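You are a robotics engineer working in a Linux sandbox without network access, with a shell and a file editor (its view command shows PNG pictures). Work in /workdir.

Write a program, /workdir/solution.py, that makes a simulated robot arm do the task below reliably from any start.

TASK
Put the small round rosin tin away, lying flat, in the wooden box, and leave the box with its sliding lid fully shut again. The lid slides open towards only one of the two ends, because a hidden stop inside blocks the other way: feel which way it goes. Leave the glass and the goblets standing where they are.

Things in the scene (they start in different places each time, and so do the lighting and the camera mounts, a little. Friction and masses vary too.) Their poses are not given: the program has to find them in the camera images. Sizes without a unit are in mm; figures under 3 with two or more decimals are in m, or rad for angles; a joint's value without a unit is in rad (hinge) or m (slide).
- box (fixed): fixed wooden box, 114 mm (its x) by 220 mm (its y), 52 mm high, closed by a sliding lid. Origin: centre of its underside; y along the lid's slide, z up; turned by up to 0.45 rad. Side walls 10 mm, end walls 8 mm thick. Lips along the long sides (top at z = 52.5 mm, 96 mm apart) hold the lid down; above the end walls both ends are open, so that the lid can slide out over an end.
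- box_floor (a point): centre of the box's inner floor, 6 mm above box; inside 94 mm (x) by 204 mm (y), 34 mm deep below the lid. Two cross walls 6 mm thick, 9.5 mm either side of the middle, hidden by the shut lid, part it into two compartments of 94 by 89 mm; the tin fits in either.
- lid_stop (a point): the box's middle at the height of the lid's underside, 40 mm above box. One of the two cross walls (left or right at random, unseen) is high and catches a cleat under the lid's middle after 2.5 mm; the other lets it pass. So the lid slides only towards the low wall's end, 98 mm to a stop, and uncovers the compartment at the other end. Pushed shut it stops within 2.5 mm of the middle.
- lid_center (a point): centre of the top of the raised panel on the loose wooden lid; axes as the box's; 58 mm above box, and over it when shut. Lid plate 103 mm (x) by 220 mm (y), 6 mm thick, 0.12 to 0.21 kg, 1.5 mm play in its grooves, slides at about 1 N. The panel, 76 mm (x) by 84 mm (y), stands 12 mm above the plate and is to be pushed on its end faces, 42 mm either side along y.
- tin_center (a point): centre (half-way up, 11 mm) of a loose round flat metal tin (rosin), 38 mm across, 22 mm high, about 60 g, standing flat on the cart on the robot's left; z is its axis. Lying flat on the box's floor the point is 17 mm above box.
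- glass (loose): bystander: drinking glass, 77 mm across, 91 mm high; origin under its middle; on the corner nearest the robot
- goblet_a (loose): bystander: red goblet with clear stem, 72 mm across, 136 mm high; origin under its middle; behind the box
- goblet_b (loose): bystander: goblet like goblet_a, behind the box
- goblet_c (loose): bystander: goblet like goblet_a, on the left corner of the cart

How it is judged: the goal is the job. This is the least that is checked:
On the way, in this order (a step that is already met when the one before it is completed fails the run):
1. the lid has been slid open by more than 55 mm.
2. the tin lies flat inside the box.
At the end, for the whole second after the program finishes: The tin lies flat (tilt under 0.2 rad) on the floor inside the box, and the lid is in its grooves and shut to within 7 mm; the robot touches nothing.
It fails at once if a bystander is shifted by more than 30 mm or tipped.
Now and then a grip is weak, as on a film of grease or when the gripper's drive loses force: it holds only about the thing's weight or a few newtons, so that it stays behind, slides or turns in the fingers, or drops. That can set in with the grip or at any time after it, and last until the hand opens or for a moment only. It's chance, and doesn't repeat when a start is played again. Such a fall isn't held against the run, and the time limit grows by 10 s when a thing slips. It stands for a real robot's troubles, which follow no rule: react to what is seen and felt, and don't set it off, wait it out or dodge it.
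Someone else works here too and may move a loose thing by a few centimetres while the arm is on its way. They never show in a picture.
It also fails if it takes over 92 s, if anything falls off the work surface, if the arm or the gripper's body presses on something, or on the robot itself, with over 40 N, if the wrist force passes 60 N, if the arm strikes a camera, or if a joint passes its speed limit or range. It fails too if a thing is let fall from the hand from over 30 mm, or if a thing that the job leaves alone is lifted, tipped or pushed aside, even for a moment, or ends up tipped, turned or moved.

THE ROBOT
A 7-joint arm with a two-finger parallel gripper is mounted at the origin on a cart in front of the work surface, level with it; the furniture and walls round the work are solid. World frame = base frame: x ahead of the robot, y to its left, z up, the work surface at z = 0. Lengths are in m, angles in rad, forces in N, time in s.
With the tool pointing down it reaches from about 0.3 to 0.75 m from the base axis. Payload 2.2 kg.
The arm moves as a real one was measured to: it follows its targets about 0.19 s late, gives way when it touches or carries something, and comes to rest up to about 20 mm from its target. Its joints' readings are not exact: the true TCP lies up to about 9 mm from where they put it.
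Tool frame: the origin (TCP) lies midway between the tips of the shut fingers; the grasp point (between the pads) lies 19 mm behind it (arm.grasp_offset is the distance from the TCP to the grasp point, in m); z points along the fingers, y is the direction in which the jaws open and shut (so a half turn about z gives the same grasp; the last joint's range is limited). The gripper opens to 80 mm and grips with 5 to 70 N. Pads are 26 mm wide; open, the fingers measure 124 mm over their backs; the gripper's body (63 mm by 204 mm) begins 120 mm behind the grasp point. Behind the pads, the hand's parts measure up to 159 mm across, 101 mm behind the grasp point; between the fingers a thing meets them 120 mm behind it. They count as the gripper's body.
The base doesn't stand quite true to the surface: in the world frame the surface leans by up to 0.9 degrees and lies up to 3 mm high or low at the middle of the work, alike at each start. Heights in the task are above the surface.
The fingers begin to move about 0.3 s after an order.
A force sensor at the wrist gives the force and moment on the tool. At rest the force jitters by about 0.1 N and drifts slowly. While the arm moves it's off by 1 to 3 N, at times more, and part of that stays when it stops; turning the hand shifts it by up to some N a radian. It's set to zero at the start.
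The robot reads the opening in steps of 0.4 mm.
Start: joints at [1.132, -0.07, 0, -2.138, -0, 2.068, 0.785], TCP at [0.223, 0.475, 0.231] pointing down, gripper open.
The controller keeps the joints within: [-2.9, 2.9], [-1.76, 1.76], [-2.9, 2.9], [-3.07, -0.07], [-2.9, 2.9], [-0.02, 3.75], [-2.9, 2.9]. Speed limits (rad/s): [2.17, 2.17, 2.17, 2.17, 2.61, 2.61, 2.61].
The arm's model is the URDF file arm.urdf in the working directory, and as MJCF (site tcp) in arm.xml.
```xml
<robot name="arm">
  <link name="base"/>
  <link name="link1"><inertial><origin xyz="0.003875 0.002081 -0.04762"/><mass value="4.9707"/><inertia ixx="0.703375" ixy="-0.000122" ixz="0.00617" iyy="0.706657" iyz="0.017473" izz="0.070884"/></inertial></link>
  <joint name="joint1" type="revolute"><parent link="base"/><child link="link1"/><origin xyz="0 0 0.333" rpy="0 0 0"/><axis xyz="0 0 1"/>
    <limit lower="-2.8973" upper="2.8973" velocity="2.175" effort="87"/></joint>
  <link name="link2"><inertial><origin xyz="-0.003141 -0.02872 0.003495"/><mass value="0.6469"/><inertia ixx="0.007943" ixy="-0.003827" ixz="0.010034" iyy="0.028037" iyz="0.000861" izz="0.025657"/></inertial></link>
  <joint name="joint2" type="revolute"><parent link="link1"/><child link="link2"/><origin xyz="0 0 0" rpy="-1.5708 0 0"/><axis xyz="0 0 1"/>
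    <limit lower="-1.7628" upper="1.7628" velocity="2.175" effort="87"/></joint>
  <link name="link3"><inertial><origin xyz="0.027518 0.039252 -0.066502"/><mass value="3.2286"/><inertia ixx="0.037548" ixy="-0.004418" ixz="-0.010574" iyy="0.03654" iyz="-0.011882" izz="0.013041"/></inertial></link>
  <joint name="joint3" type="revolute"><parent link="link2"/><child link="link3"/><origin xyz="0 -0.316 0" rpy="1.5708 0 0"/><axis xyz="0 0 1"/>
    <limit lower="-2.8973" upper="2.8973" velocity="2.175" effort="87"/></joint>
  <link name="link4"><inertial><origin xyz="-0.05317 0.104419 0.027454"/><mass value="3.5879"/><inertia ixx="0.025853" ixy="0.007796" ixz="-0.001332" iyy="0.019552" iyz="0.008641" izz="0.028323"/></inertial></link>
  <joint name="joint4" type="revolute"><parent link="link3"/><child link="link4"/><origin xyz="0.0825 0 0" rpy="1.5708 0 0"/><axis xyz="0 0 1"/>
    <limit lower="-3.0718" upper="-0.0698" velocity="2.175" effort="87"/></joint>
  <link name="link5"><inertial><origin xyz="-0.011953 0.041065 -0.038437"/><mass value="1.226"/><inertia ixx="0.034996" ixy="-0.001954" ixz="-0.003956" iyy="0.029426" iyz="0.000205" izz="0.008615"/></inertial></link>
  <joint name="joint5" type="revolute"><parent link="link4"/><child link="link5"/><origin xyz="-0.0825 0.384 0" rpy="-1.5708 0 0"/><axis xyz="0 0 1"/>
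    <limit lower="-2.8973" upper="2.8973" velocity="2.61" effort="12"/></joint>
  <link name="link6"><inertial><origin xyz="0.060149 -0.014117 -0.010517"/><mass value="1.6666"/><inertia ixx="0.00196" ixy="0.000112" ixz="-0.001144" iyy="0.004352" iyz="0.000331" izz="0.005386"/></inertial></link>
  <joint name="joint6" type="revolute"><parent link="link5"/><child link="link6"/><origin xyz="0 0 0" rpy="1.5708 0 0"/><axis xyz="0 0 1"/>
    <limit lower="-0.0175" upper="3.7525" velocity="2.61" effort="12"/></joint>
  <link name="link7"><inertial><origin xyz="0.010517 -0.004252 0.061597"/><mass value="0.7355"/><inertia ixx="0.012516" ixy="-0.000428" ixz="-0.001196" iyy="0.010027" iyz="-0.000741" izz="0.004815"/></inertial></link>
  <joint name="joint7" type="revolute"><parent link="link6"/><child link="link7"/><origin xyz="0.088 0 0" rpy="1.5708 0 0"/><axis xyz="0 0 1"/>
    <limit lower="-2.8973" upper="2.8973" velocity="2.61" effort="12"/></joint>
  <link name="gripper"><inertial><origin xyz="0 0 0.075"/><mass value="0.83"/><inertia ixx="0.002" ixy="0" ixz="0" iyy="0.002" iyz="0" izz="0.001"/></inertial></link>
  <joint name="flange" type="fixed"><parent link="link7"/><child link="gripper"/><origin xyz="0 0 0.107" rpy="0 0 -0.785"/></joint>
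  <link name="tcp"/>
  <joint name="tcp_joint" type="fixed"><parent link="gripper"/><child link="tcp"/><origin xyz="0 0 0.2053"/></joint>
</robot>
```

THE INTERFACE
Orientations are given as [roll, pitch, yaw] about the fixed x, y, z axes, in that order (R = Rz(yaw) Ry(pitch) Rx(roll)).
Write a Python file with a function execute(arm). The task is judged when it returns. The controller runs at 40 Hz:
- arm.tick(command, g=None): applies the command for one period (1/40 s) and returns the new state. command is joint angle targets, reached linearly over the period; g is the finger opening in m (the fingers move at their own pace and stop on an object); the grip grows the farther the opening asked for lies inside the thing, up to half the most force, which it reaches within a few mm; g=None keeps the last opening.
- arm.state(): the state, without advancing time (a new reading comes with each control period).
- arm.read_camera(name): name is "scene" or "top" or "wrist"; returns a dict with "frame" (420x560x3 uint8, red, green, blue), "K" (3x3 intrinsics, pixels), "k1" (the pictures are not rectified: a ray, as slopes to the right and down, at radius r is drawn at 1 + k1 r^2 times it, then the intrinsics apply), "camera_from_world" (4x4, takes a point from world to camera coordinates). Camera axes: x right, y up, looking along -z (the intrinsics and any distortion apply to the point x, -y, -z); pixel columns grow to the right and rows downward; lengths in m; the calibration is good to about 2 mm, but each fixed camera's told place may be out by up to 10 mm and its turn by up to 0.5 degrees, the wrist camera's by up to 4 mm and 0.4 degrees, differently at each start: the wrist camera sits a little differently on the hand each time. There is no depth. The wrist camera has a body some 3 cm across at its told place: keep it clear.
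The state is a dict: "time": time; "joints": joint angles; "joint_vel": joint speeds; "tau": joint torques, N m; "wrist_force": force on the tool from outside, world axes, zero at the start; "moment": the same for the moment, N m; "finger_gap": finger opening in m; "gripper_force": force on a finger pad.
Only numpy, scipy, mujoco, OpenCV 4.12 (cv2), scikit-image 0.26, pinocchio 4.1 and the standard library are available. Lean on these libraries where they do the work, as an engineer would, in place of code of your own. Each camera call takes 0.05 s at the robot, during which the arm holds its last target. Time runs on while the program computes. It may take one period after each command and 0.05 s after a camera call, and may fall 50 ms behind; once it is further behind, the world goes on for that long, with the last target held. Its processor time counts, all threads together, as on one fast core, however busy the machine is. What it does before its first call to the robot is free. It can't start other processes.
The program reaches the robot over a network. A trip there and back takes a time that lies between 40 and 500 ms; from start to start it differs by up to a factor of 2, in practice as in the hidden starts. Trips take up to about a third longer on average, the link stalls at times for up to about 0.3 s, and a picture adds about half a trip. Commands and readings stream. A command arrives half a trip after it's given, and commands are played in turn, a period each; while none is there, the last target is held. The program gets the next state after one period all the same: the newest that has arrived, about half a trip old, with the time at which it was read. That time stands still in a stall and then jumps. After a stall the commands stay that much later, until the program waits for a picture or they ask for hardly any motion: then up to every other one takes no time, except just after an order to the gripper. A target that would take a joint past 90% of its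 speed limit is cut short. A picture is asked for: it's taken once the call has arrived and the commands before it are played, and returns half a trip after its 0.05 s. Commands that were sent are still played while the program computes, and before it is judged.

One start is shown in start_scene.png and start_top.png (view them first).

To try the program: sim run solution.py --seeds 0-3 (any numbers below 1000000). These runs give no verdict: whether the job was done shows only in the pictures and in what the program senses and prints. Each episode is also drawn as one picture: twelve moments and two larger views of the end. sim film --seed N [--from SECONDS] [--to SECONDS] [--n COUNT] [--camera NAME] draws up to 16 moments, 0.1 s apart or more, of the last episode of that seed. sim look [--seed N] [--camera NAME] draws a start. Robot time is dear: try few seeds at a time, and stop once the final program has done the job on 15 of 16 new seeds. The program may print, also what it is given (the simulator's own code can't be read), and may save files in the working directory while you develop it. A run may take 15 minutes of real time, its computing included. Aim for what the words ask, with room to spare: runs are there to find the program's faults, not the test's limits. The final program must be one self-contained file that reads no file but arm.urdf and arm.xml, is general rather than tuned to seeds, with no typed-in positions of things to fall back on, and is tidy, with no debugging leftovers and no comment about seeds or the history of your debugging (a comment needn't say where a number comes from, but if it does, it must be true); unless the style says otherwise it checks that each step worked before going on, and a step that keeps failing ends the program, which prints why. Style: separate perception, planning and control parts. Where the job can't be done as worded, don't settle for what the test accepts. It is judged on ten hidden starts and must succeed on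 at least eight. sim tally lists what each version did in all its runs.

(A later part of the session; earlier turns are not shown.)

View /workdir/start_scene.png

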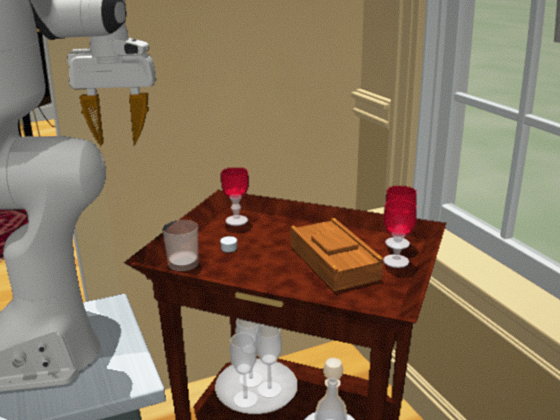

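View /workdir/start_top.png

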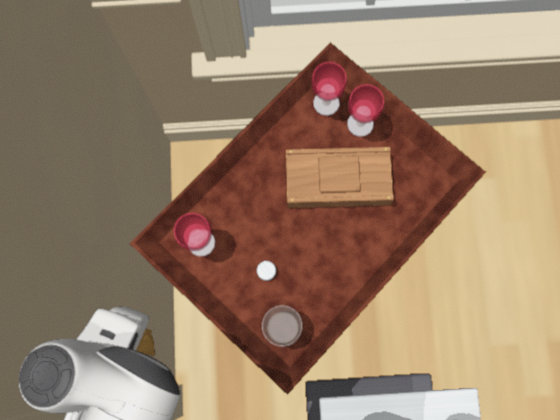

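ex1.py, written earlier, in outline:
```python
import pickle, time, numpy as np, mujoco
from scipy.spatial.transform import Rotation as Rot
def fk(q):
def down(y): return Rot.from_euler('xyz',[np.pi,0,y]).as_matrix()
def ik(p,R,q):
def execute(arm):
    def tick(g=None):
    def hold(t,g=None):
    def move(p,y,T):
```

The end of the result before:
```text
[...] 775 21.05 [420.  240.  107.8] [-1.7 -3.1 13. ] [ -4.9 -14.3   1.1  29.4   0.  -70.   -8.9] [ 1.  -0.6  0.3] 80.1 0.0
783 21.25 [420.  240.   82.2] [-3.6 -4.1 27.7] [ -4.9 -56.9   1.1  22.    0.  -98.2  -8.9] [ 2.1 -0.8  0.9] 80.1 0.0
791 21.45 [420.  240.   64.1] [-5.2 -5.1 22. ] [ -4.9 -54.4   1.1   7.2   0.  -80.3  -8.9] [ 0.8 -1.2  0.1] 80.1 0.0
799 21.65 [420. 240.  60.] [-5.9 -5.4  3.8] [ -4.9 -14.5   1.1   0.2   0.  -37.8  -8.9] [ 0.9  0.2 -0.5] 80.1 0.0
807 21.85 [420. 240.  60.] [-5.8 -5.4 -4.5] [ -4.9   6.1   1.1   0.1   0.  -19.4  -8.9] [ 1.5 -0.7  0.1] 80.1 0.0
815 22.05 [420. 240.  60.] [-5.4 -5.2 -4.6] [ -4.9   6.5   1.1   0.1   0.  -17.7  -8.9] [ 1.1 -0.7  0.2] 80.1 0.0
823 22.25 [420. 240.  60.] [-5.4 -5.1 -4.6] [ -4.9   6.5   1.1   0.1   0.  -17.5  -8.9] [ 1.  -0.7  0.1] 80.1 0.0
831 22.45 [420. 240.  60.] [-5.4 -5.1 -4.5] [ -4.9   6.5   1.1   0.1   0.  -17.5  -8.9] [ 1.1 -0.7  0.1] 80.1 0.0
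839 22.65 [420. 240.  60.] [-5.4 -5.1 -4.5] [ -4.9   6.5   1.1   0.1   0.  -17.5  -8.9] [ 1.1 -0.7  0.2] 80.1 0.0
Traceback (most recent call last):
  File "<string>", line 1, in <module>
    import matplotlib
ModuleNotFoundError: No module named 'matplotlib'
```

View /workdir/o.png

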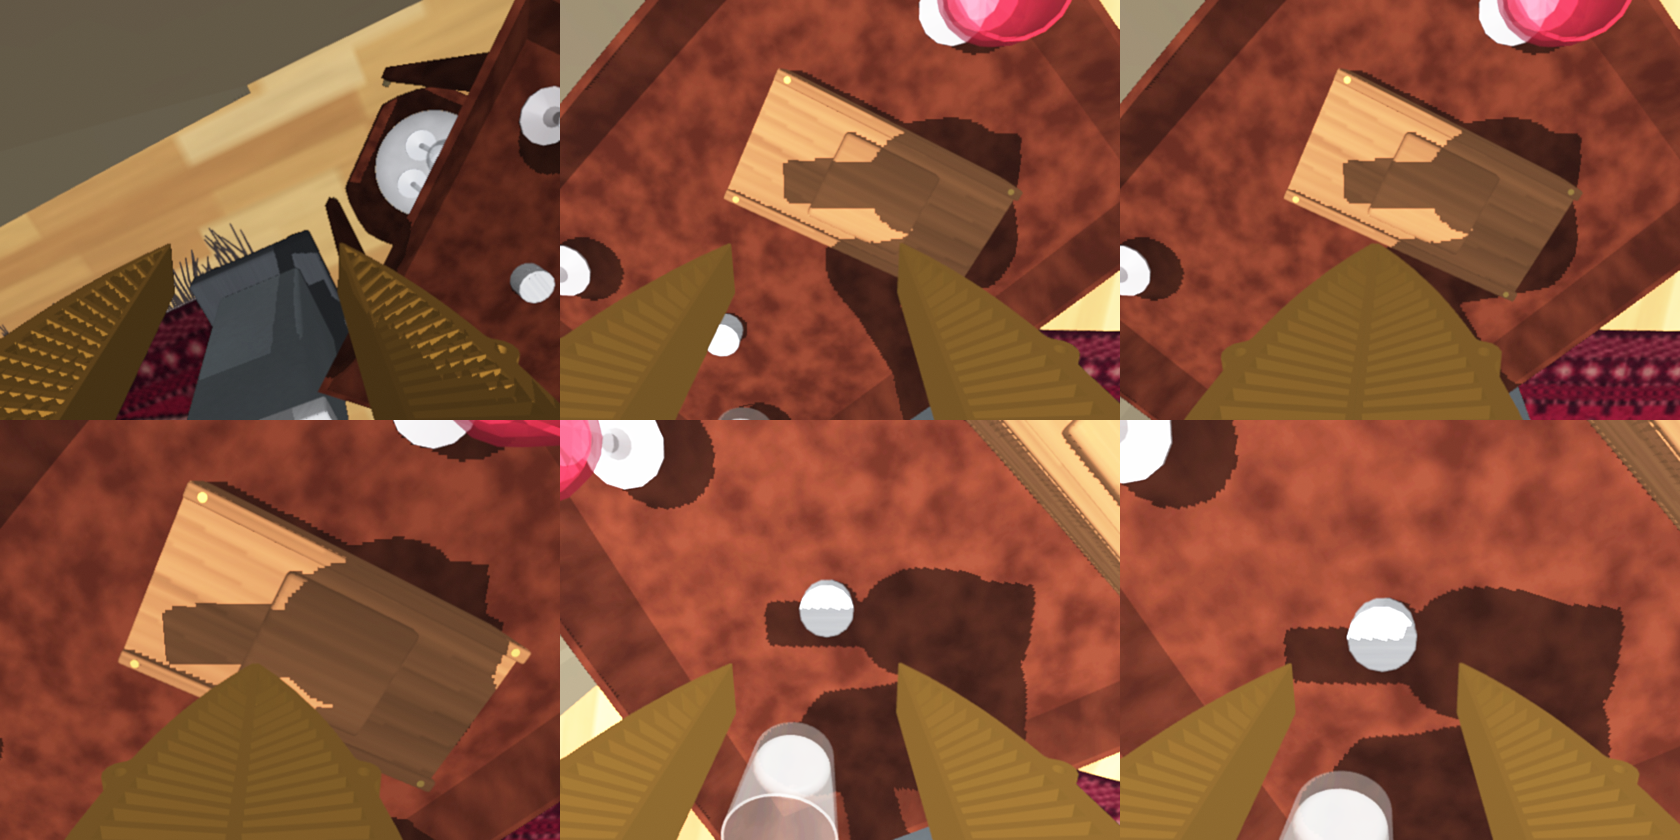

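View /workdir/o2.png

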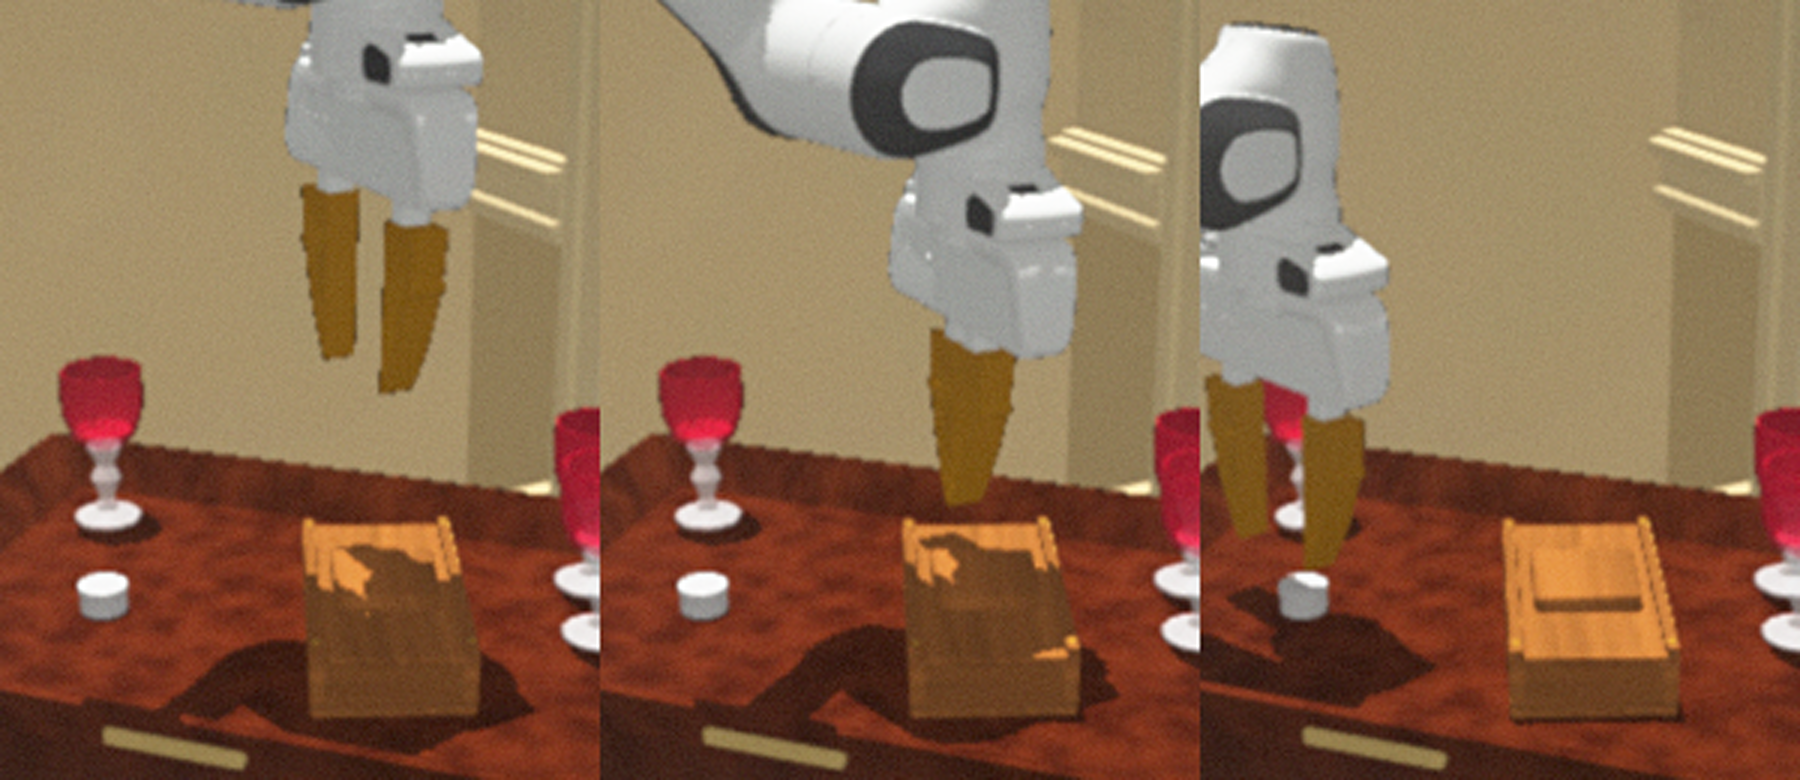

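```bash
cd /workdir; cat > id.py <<'E'
import pickle,numpy as np
from ex1 import *
from scipy.optimize import least_squares
np.set_printoptions(precision=2,suppress=True,linewidth=200)
log,pics=pickle.load(open('data/ex1.pkl','rb'))
for i,(q,s) in enumerate(log):
    if i%24==7:
        D.qpos[:]=s['joints'];D.qvel[:]=0;mujoco.mj_forward(m,D)
        J=np.zeros((6,7));mujoco.mj_jacSite(m,D,J[:3],J[3:],0)
        p=D.site_xpos[0]-.2053*D.site_xmat[0].reshape(3,3)[:,2]
        mujoco.mj_jac(m,D,J[:3],J[3:],p,8)
        K=np.diag([40,30,50,25,35,25,10])+J.T@np.diag([400,400,400,15,15,15])@J
        K2=np.diag([40,30,50,25,35,25,10])+J.T@np.diag([750,750,750,15,15,15])@J
        print(i,s['tau']-D.qfrc_bias,K@(q-s['joints']),K2@(q-s['joints']),s['joint_vel'])
E
python3 id.py
```

```text
7 [ 0.24 -0.9   0.19  1.25  0.06  0.33  0.22] [-0.69 -1.22 -0.52  1.1  -0.01  0.35  0.08] [-1.08 -2.03 -0.91  1.85 -0.05  0.5   0.08] [ 0.  0.  0.  0. -0.  0.  0.]
31 [-1.81 -3.42 -1.21  1.04 -0.13  0.75  0.47] [-17.77  -4.   -13.13  -1.06  -0.17   0.4    2.22] [-27.71  -5.74 -23.17  -1.16  -1.17   0.03   2.22] [-0.37 -0.05 -0.02 -0.1  -0.    0.    0.04]
55 [-0.54 -0.59 -0.13  1.69 -0.16  1.04  0.4 ] [-25.47   1.09 -18.3    3.52  -0.05   1.68   3.56] [-39.24   1.26 -32.25   5.23  -1.42   2.39   3.56] [-0.74  0.02 -0.01 -0.   -0.    0.07  0.08]
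79 [ 0.76 -1.5   1.39  2.6   0.11  0.22  0.38] [-12.52   3.41  -8.67   8.01   0.25   1.05   2.47] [-19.21   3.67 -15.3   11.78  -0.33   2.63   2.47] [-0.39  0.39 -0.    0.43 -0.    0.    0.18]
103 [ 0.55 -2.04  1.52  2.61  0.08 -0.32  0.34] [-0.3  -1.36  0.9   3.26  0.18 -0.19  0.43] [ 0.06 -2.96  1.23  5.2   0.21  0.34  0.43] [-0.01  0.06  0.    0.08  0.   -0.03  0.04]
127 [ 0.3  -1.55  1.47  2.69  0.24 -0.15  0.37] [-0.2  -1.35  0.98  2.72  0.15 -0.17  0.3 ] [ 0.16 -2.81  1.33  4.36  0.18  0.27  0.3 ] [-0. -0.  0. -0. -0. -0.  0.]
151 [ 0.3  -1.37  1.57  2.67  0.17 -0.15  0.4 ] [-0.2  -1.35  0.98  2.71  0.15 -0.17  0.3 ] [ 0.16 -2.81  1.33  4.36  0.18  0.27  0.3 ] [-0.  0.  0. -0.  0.  0. -0.]
175 [ 0.26 -1.47  1.47  2.65  0.11 -0.24  0.4 ] [-0.2  -1.35  0.98  2.71  0.15 -0.17  0.3 ] [ 0.16 -2.81  1.33  4.36  0.18  0.27  0.3 ] [ 0.  0.  0.  0.  0. -0.  0.]
199 [ 0.34 -0.62  1.37  1.67  0.18 -0.02  0.36] [-0.2   2.88  0.99 -0.8   0.15  0.23  0.3 ] [ 0.16  4.78  1.34 -1.73  0.18  0.17  0.3 ] [-0.    0.02 -0.   -0.    0.    0.   -0.  ]
223 [ 0.39 -2.89  1.47  1.73  0.2   1.1   0.43] [-0.21  4.02  1.01 -2.53  0.17  1.46  0.3 ] [ 0.15  7.28  1.36 -4.68  0.19  1.08  0.3 ] [ 0.    0.23 -0.   -0.12  0.    0.32 -0.  ]
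247 [ 0.34 -2.63  1.42  1.51  0.18  1.03  0.41] [-0.21 -2.49  1.    1.55  0.18  1.05  0.3 ] [ 0.16 -4.02  1.34  2.69  0.2   1.29  0.3 ] [-0. -0.  0. -0. -0.  0. -0.]
271 [ 0.35 -2.63  1.43  1.48  0.13  1.06  0.38] [ 0.4  -2.46  1.45  1.64  0.2   1.05  0.33] [ 1.18 -3.99  2.2   2.83  0.24  1.31  0.33] [ 0. -0. -0.  0. -0. -0. -0.]
295 [ 0.9  -2.5   1.66  1.57  0.17  0.93  0.38] [ 0.39 -2.43  1.1   1.74  0.17  1.05  0.3 ] [ 1.04 -3.96  1.71  2.97  0.2   1.32  0.3 ] [-0. -0.  0.  0.  0.  0. -0.]
319 [ 1.33 -2.52  1.38  1.72  0.08  1.01  0.36] [ 0.88 -2.36  1.13  1.93  0.16  1.05  0.31] [ 1.76 -3.9   1.96  3.25  0.2   1.35  0.31] [ 0.   -0.    0.    0.    0.    0.    0.01]
343 [ 0.17 -2.48  0.55  1.64  0.12  0.92  0.3 ] [-0.36 -2.42  0.18  1.73  0.11  1.04  0.24] [-0.35 -3.96  0.18  2.96  0.11  1.31  0.24] [-0. -0. -0.  0. -0.  0.  0.]
367 [ 0.3  -2.39  0.78  1.56  0.15  1.11  0.31] [-0.97 -2.46 -0.28  1.64  0.09  1.04  0.21] [-1.38 -3.99 -0.68  2.82  0.07  1.29  0.21] [-0.  0.  0.  0.  0.  0.  0.]
391 [ 0.12 -2.58  0.59  1.35  0.04  0.92  0.16] [-0.47 -2.49  0.11  1.54  0.06  1.04  0.09] [-0.6  -4.02 -0.01  2.68  0.05  1.27  0.09] [ 0. -0.  0.  0.  0. -0.  0.]
415 [ 0.06 -1.47  0.6   0.79  0.16  0.98  0.07] [-0.47 -1.42  0.11  0.89  0.06  1.05  0.09] [-0.6  -2.18 -0.01  1.5   0.05  1.19  0.09] [ 0. -0. -0. -0. -0.  0. -0.]
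439 [ 0.12 -0.89  0.6   0.62  0.08  1.02  0.08] [-0.47 -0.49  0.11  0.37  0.06  1.07  0.09] [-0.6  -0.59 -0.01  0.54  0.05  1.12  0.09] [-0.    0.01 -0.   -0.02 -0.    0.04  0.  ]
463 [ 0.1  -1.4   0.55  0.95  0.02  0.97  0.19] [-0.47 -1.93  0.11  1.37  0.06  1.01  0.09] [-0.6  -3.11 -0.01  2.32  0.05  1.22  0.09] [-0. -0. -0. -0. -0.  0. -0.]
487 [ 0.03 -2.55  0.52  1.59 -0.08  0.92  0.19] [-0.47 -2.51  0.11  1.75  0.06  0.97  0.09] [-0.6  -4.12 -0.01  3.01  0.05  1.25  0.09] [ 0. -0. -0.  0. -0.  0.  0.]
511 [ 0.06 -3.6   0.52  2.33  0.08  0.78  0.2 ] [-0.47 -3.57  0.11  2.45  0.06  0.88  0.09] [-0.6  -5.97 -0.01  4.27  0.05  1.27  0.09] [ 0. -0.  0.  0.  0.  0.  0.]
535 [-0.07 -2.92  0.39  2.49 -0.04  0.63  0.09] [-0.72 -3.07 -0.08  3.07  0.05  0.84  0.08] [-1.01 -5.34 -0.36  5.14  0.04  1.34  0.08] [-0.    0.   -0.    0.02  0.    0.   -0.  ]
559 [-0.05 -2.73  0.53  2.4  -0.05  0.65  0.15] [-0.74 -2.46 -0.09  2.93  0.04  0.69  0.06] [-1.06 -4.38 -0.4   4.83  0.03  1.17  0.06] [-0. -0.  0.  0. -0. -0.  0.]
583 [-0.01 -1.61  0.5   2.35  0.09  0.37  0.07] [-0.59 -1.6   0.03  2.5   0.03  0.46  0.04] [-0.82 -2.99 -0.19  4.04  0.02  0.87  0.04] [-0. -0.  0. -0.  0. -0.  0.]
607 [ 0.26 -1.76  0.75  1.46  0.14  0.46  0.12] [-0.34 -1.88  0.22  1.63  0.04  0.43  0.05] [-0.39 -3.24  0.17  2.77  0.04  0.69  0.05] [-0.  0. -0. -0. -0.  0.  0.]
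631 [ 0.48 -2.29  0.98  0.71  0.01  0.34  0.2 ] [-0.08 -2.19  0.42  0.78  0.05  0.4   0.06] [ 0.05 -3.53  0.54  1.53  0.06  0.52  0.06] [ 0. -0. -0. -0. -0.  0. -0.]
655 [ 0.55 -2.41  0.99  0.68  0.05  0.46  0.16] [ 0.06 -2.36  0.52  0.85  0.05  0.44  0.05] [ 0.27 -3.8   0.72  1.67  0.06  0.57  0.05] [-0. -0.  0.  0. -0. -0.  0.]
679 [ 3.35 -4.77  3.1   0.37 -0.09  0.98 -0.31] [14.97 -9.52 11.83 -5.79 -0.41  0.52 -1.44] [ 24.38 -13.46  20.95  -7.38  -0.02  -0.55  -1.44] [ 0.25 -0.31  0.01 -0.41 -0.    0.08  0.  ]
703 [ 0.06 -2.29  0.45  1.03  0.14  0.94  0.43] [ 6.93 -5.78  5.07 -2.84 -0.22  0.66 -0.47] [10.94 -7.95  9.08 -3.8  -0.07  0.08 -0.47] [ 0.29 -0.34  0.   -0.37 -0.    0.04  0.  ]
727 [ 0.86 -2.7   0.59  0.83 -0.    1.07  0.24] [ 0.48 -2.72  0.23  0.85  0.06  1.06  0.17] [ 0.8  -4.01  0.54  1.59  0.07  1.16  0.17] [-0.   -0.   -0.   -0.01 -0.    0.01  0.  ]
751 [ 0.85 -2.68  0.64  0.82  0.07  1.04  0.24] [ 0.48 -2.73  0.23  0.87  0.06  1.05  0.17] [ 0.8  -4.03  0.55  1.62  0.07  1.15  0.17] [ 0. -0.  0.  0. -0. -0.  0.]
775 [ 0.83 -0.57  0.61  0.22 -0.06  0.95  0.23] [ 0.48  2.6   0.23 -2.77  0.06  1.61  0.17] [ 0.79  4.84  0.54 -4.9   0.07  1.14  0.17] [-0.    0.   -0.   -0.08 -0.    0.11  0.  ]
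799 [ 0.84 -2.15  0.66  1.39  0.03  1.12  0.25] [0.47 0.74 0.22 0.24 0.05 1.3  0.17] [0.78 1.31 0.53 0.14 0.05 1.3  0.17] [-0.    0.19 -0.   -0.01 -0.    0.18 -0.  ]
823 [ 0.93 -1.53  0.53  1.36 -0.03  1.03  0.27] [ 0.47 -1.5   0.22  1.39  0.05  1.05  0.17] [ 0.78 -2.33  0.53  2.29  0.05  1.28  0.17] [ 0.  0.  0.  0.  0.  0. -0.]
```

```bash
cd /workdir; cat > sur.py <<'E'
import pickle,numpy as np,mujoco
KQ=np.array([40,30,50,25,35,25,10.]);KX=np.array([400,400,400,15,15,15.]);DQ=np.array([4,6,5,5,3,2,1.]);DX=np.array([37,37,37,2,2,2.])
class Sur:
    def __init__(s,f,b,ds=1.,visc=0,delay=3,q0=None):
        s.m=mujoco.MjModel.from_xml_path('arm.xml');s.m.opt.timestep=.0025;s.m.opt.gravity[:]=0;s.m.dof_frictionloss[:]=f;s.m.dof_damping[:]=visc
        s.m.dof_solimp[:,:2]=.9999;s.m.dof_solref[:,0]=.005;s.m.opt.integrator=3
        s.d=mujoco.MjData(s.m);s.prev=np.array([1.132,-.07,0,-2.138,0,2.068,.785]);s.d.qpos[:]=[1.132,-.06677,0,-2.1441,0,2.0675,.785];s.b=b;s.ds=ds;s.qu=[s.prev]*delay
        mujoco.mj_forward(s.m,s.d);s.grasp_offset=.0189
    def state(s): return dict(time=s.d.time,joints=s.d.qpos.copy(),joint_vel=s.d.qvel.copy(),wrist_force=np.zeros(3),finger_gap=.08,gripper_force=0.)
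    def tick(s,q,g=None):
        s.qu.append(np.array(q));q=s.qu.pop(0);J=np.zeros((6,7));d=s.d
        mujoco.mj_jac(s.m,d,J[:3],J[3:],d.xpos[8],8)
        K=np.diag(KQ)+J.T@(KX[:,None]*J);Dm=s.ds*(np.diag(DQ)+J.T@(DX[:,None]*J))
        for i in range(10):
            t=s.prev+(q-s.prev)*(i+1)/10
            d.qfrc_applied[:]=K@(t-d.qpos)-Dm@d.qvel-s.b+d.qfrc_bias;mujoco.mj_step(s.m,d)
        s.prev=q;return s.state()
if __name__=='__main__':
    from scipy.optimize import least_squares
    np.set_printoptions(precision=2,suppress=True,linewidth=200)
    log,_=pickle.load(open('data/ex1.pkl','rb'));Q=np.array([s['joints'] for q,s in log])
    for delay in (2,3,4):
        def res(x):
            S=Sur(np.abs(x[:7]),x[7:14],x[14],np.abs(x[15:22]),delay);return ((np.array([S.tick(q)['joints'] for q,s in log])-Q)*1e3)[::3].ravel()
        r=least_squares(res,np.r_[.5,1.3,.55,1.1,.5,.6,.22,.1,-2,.5,1.6,.01,.45,.1,1,[.3]*7],diff_step=1e-2,loss='soft_l1',max_nfev=12)
        print(delay,r.cost,r.x[:7],r.x[7:14],r.x[14:],r.fun.reshape(-1,7).std(0))
E
time python3 sur.py
cat > v3.py <<'E'
import pickle,cv2,numpy as np,glob
log,pics=pickle.load(open('data/ex1.pkl','rb'))
C=[pickle.load(open(f,'rb')) for f in sorted(glob.glob('data/cap_*'))]
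rows=[]
for im in (pics['box_open']['wrist']['frame'],pics['tin']['wrist']['frame'],C[1]['top']['frame'],C[0]['wrist']['frame']):
    f=cv2.GaussianBlur(im.astype('f4'),(0,0),.7)+1
    a=f[...,1]/f[...,0];b=f[...,2]/f[...,1]
    rows.append(np.hstack([im[...,::-1]]+[cv2.applyColorMap(np.clip(x*255,0,255).astype('u1'),cv2.COLORMAP_TURBO) for x in(a,b)]))
cv2.imwrite('o.png',np.vstack(rows))
im=pics['box_open']['wrist']['frame']
for n,(x,y) in dict(lit=(210,130),sh=(400,200),cart=(100,200),cartsh=(400,130),fing=(100,330),fin2=(160,275)).items():
    c=im[y-3:y+4,x-3:x+4].mean((0,1));print(n,c,c[1]/c[0],c[2]/c[1])
cv2.imwrite('o2.png',cv2.resize(np.vstack([c['wrist']['frame'][225:285,130:390] for c in C]),None,fx=4,fy=4,interpolation=cv2.INTER_NEAREST)[...,::-1])
E
python3 v3.py
```

View /workdir/o.png

View /workdir/o2.png

```text
2 1990.0854020282068 [0.71 0.9  0.47 0.87 0.5  0.6  0.22] [ 0.14 -2.29  0.48  1.84  0.02  0.44  0.1 ] [ 1.45  0.96  0.45  0.29  0.5   0.34  0.45 -0.05] [3.39 4.57 0.55 3.83 0.04 2.97 1.5 ]
3 1226.7653119061238 [0.76 0.9  0.52 0.87 0.5  0.61 0.28] [ 0.13 -2.27  0.48  1.83  0.01  0.44  0.03] [ 1.29  1.02  0.51  0.3   0.52  0.31  0.39 -0.01] [1.47 3.25 0.45 2.67 0.   1.97 0.94]
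4 575.164736433745 [0.83 0.97 0.58 0.86 0.5  0.62 0.31] [ 0.17 -2.22  0.51  1.78  0.01  0.43 -0.  ] [1.08 1.06 0.9  0.21 1.05 0.33 0.46 0.04] [0.53 2.1  0.41 1.58 0.02 0.89 0.26]
lit [246.95918367 193.48979592 126.20408163] 0.7834889678538963 0.6522518721653834
sh [121.14285714  81.14285714  52.57142857] 0.6698113207547169 0.647887323943662
cart [118.67346939  53.          39.24489796] 0.446603611349957 0.7404697728147863
cartsh [63.02040816 30.75510204 23.46938776] 0.48801813471502586 0.7631055076310551
fing [129.83673469  93.81632653  41.30612245] 0.7225715183904432 0.4402871437894279
fin2 [116.97959184  85.59183673  37.69387755] 0.7316817864619678 0.44039103481163566

real	1m27.342s
user	1m34.556s
sys	0m0.168s
```

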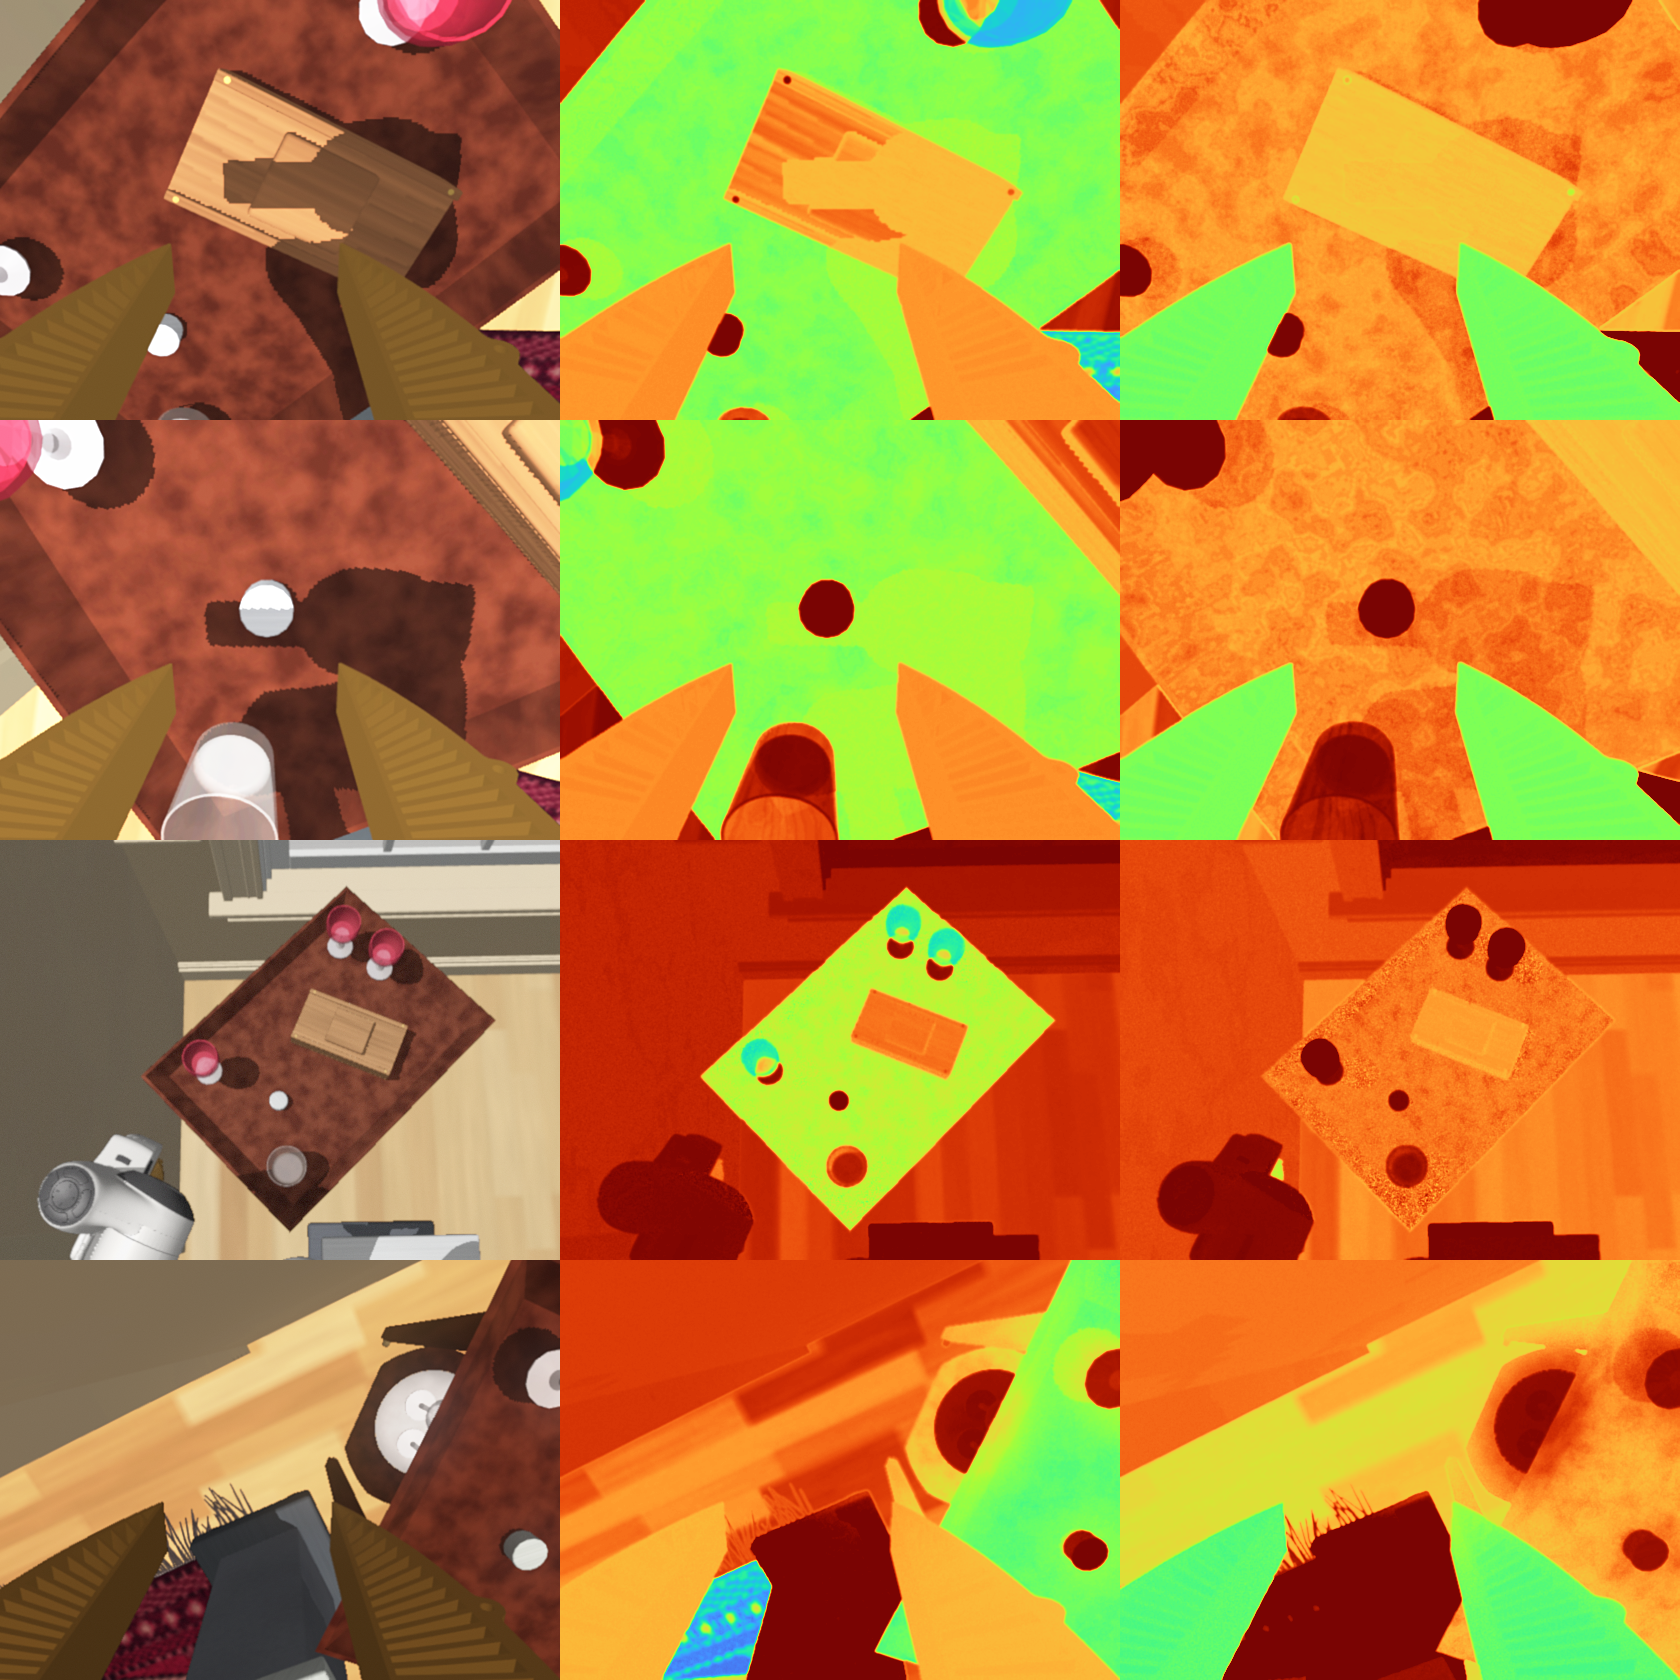

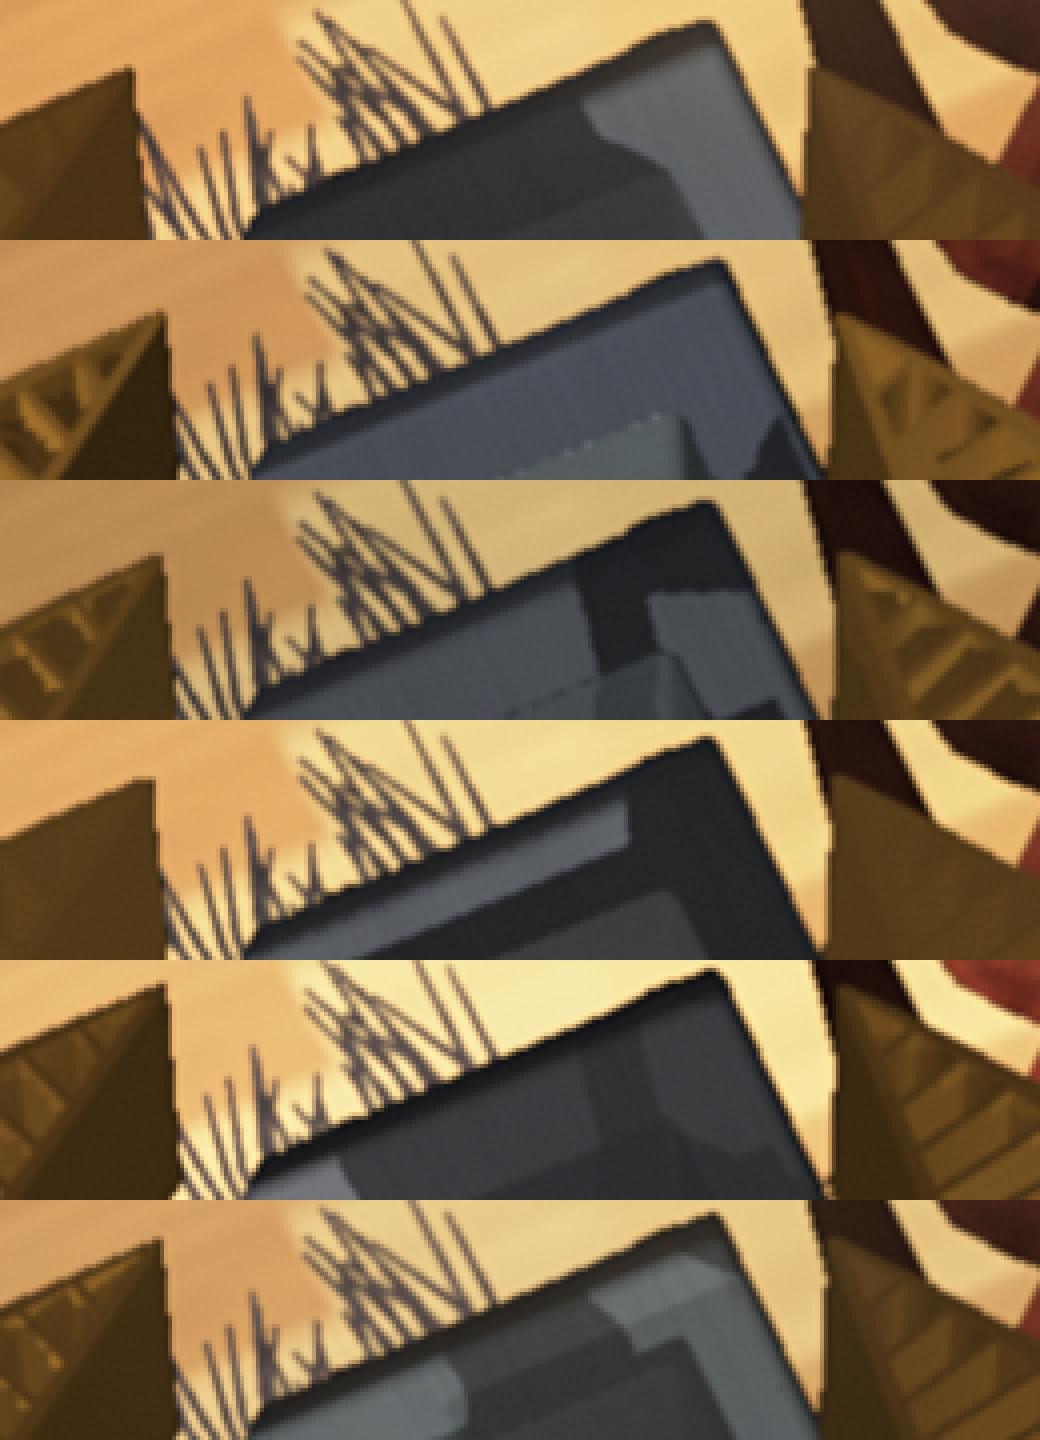

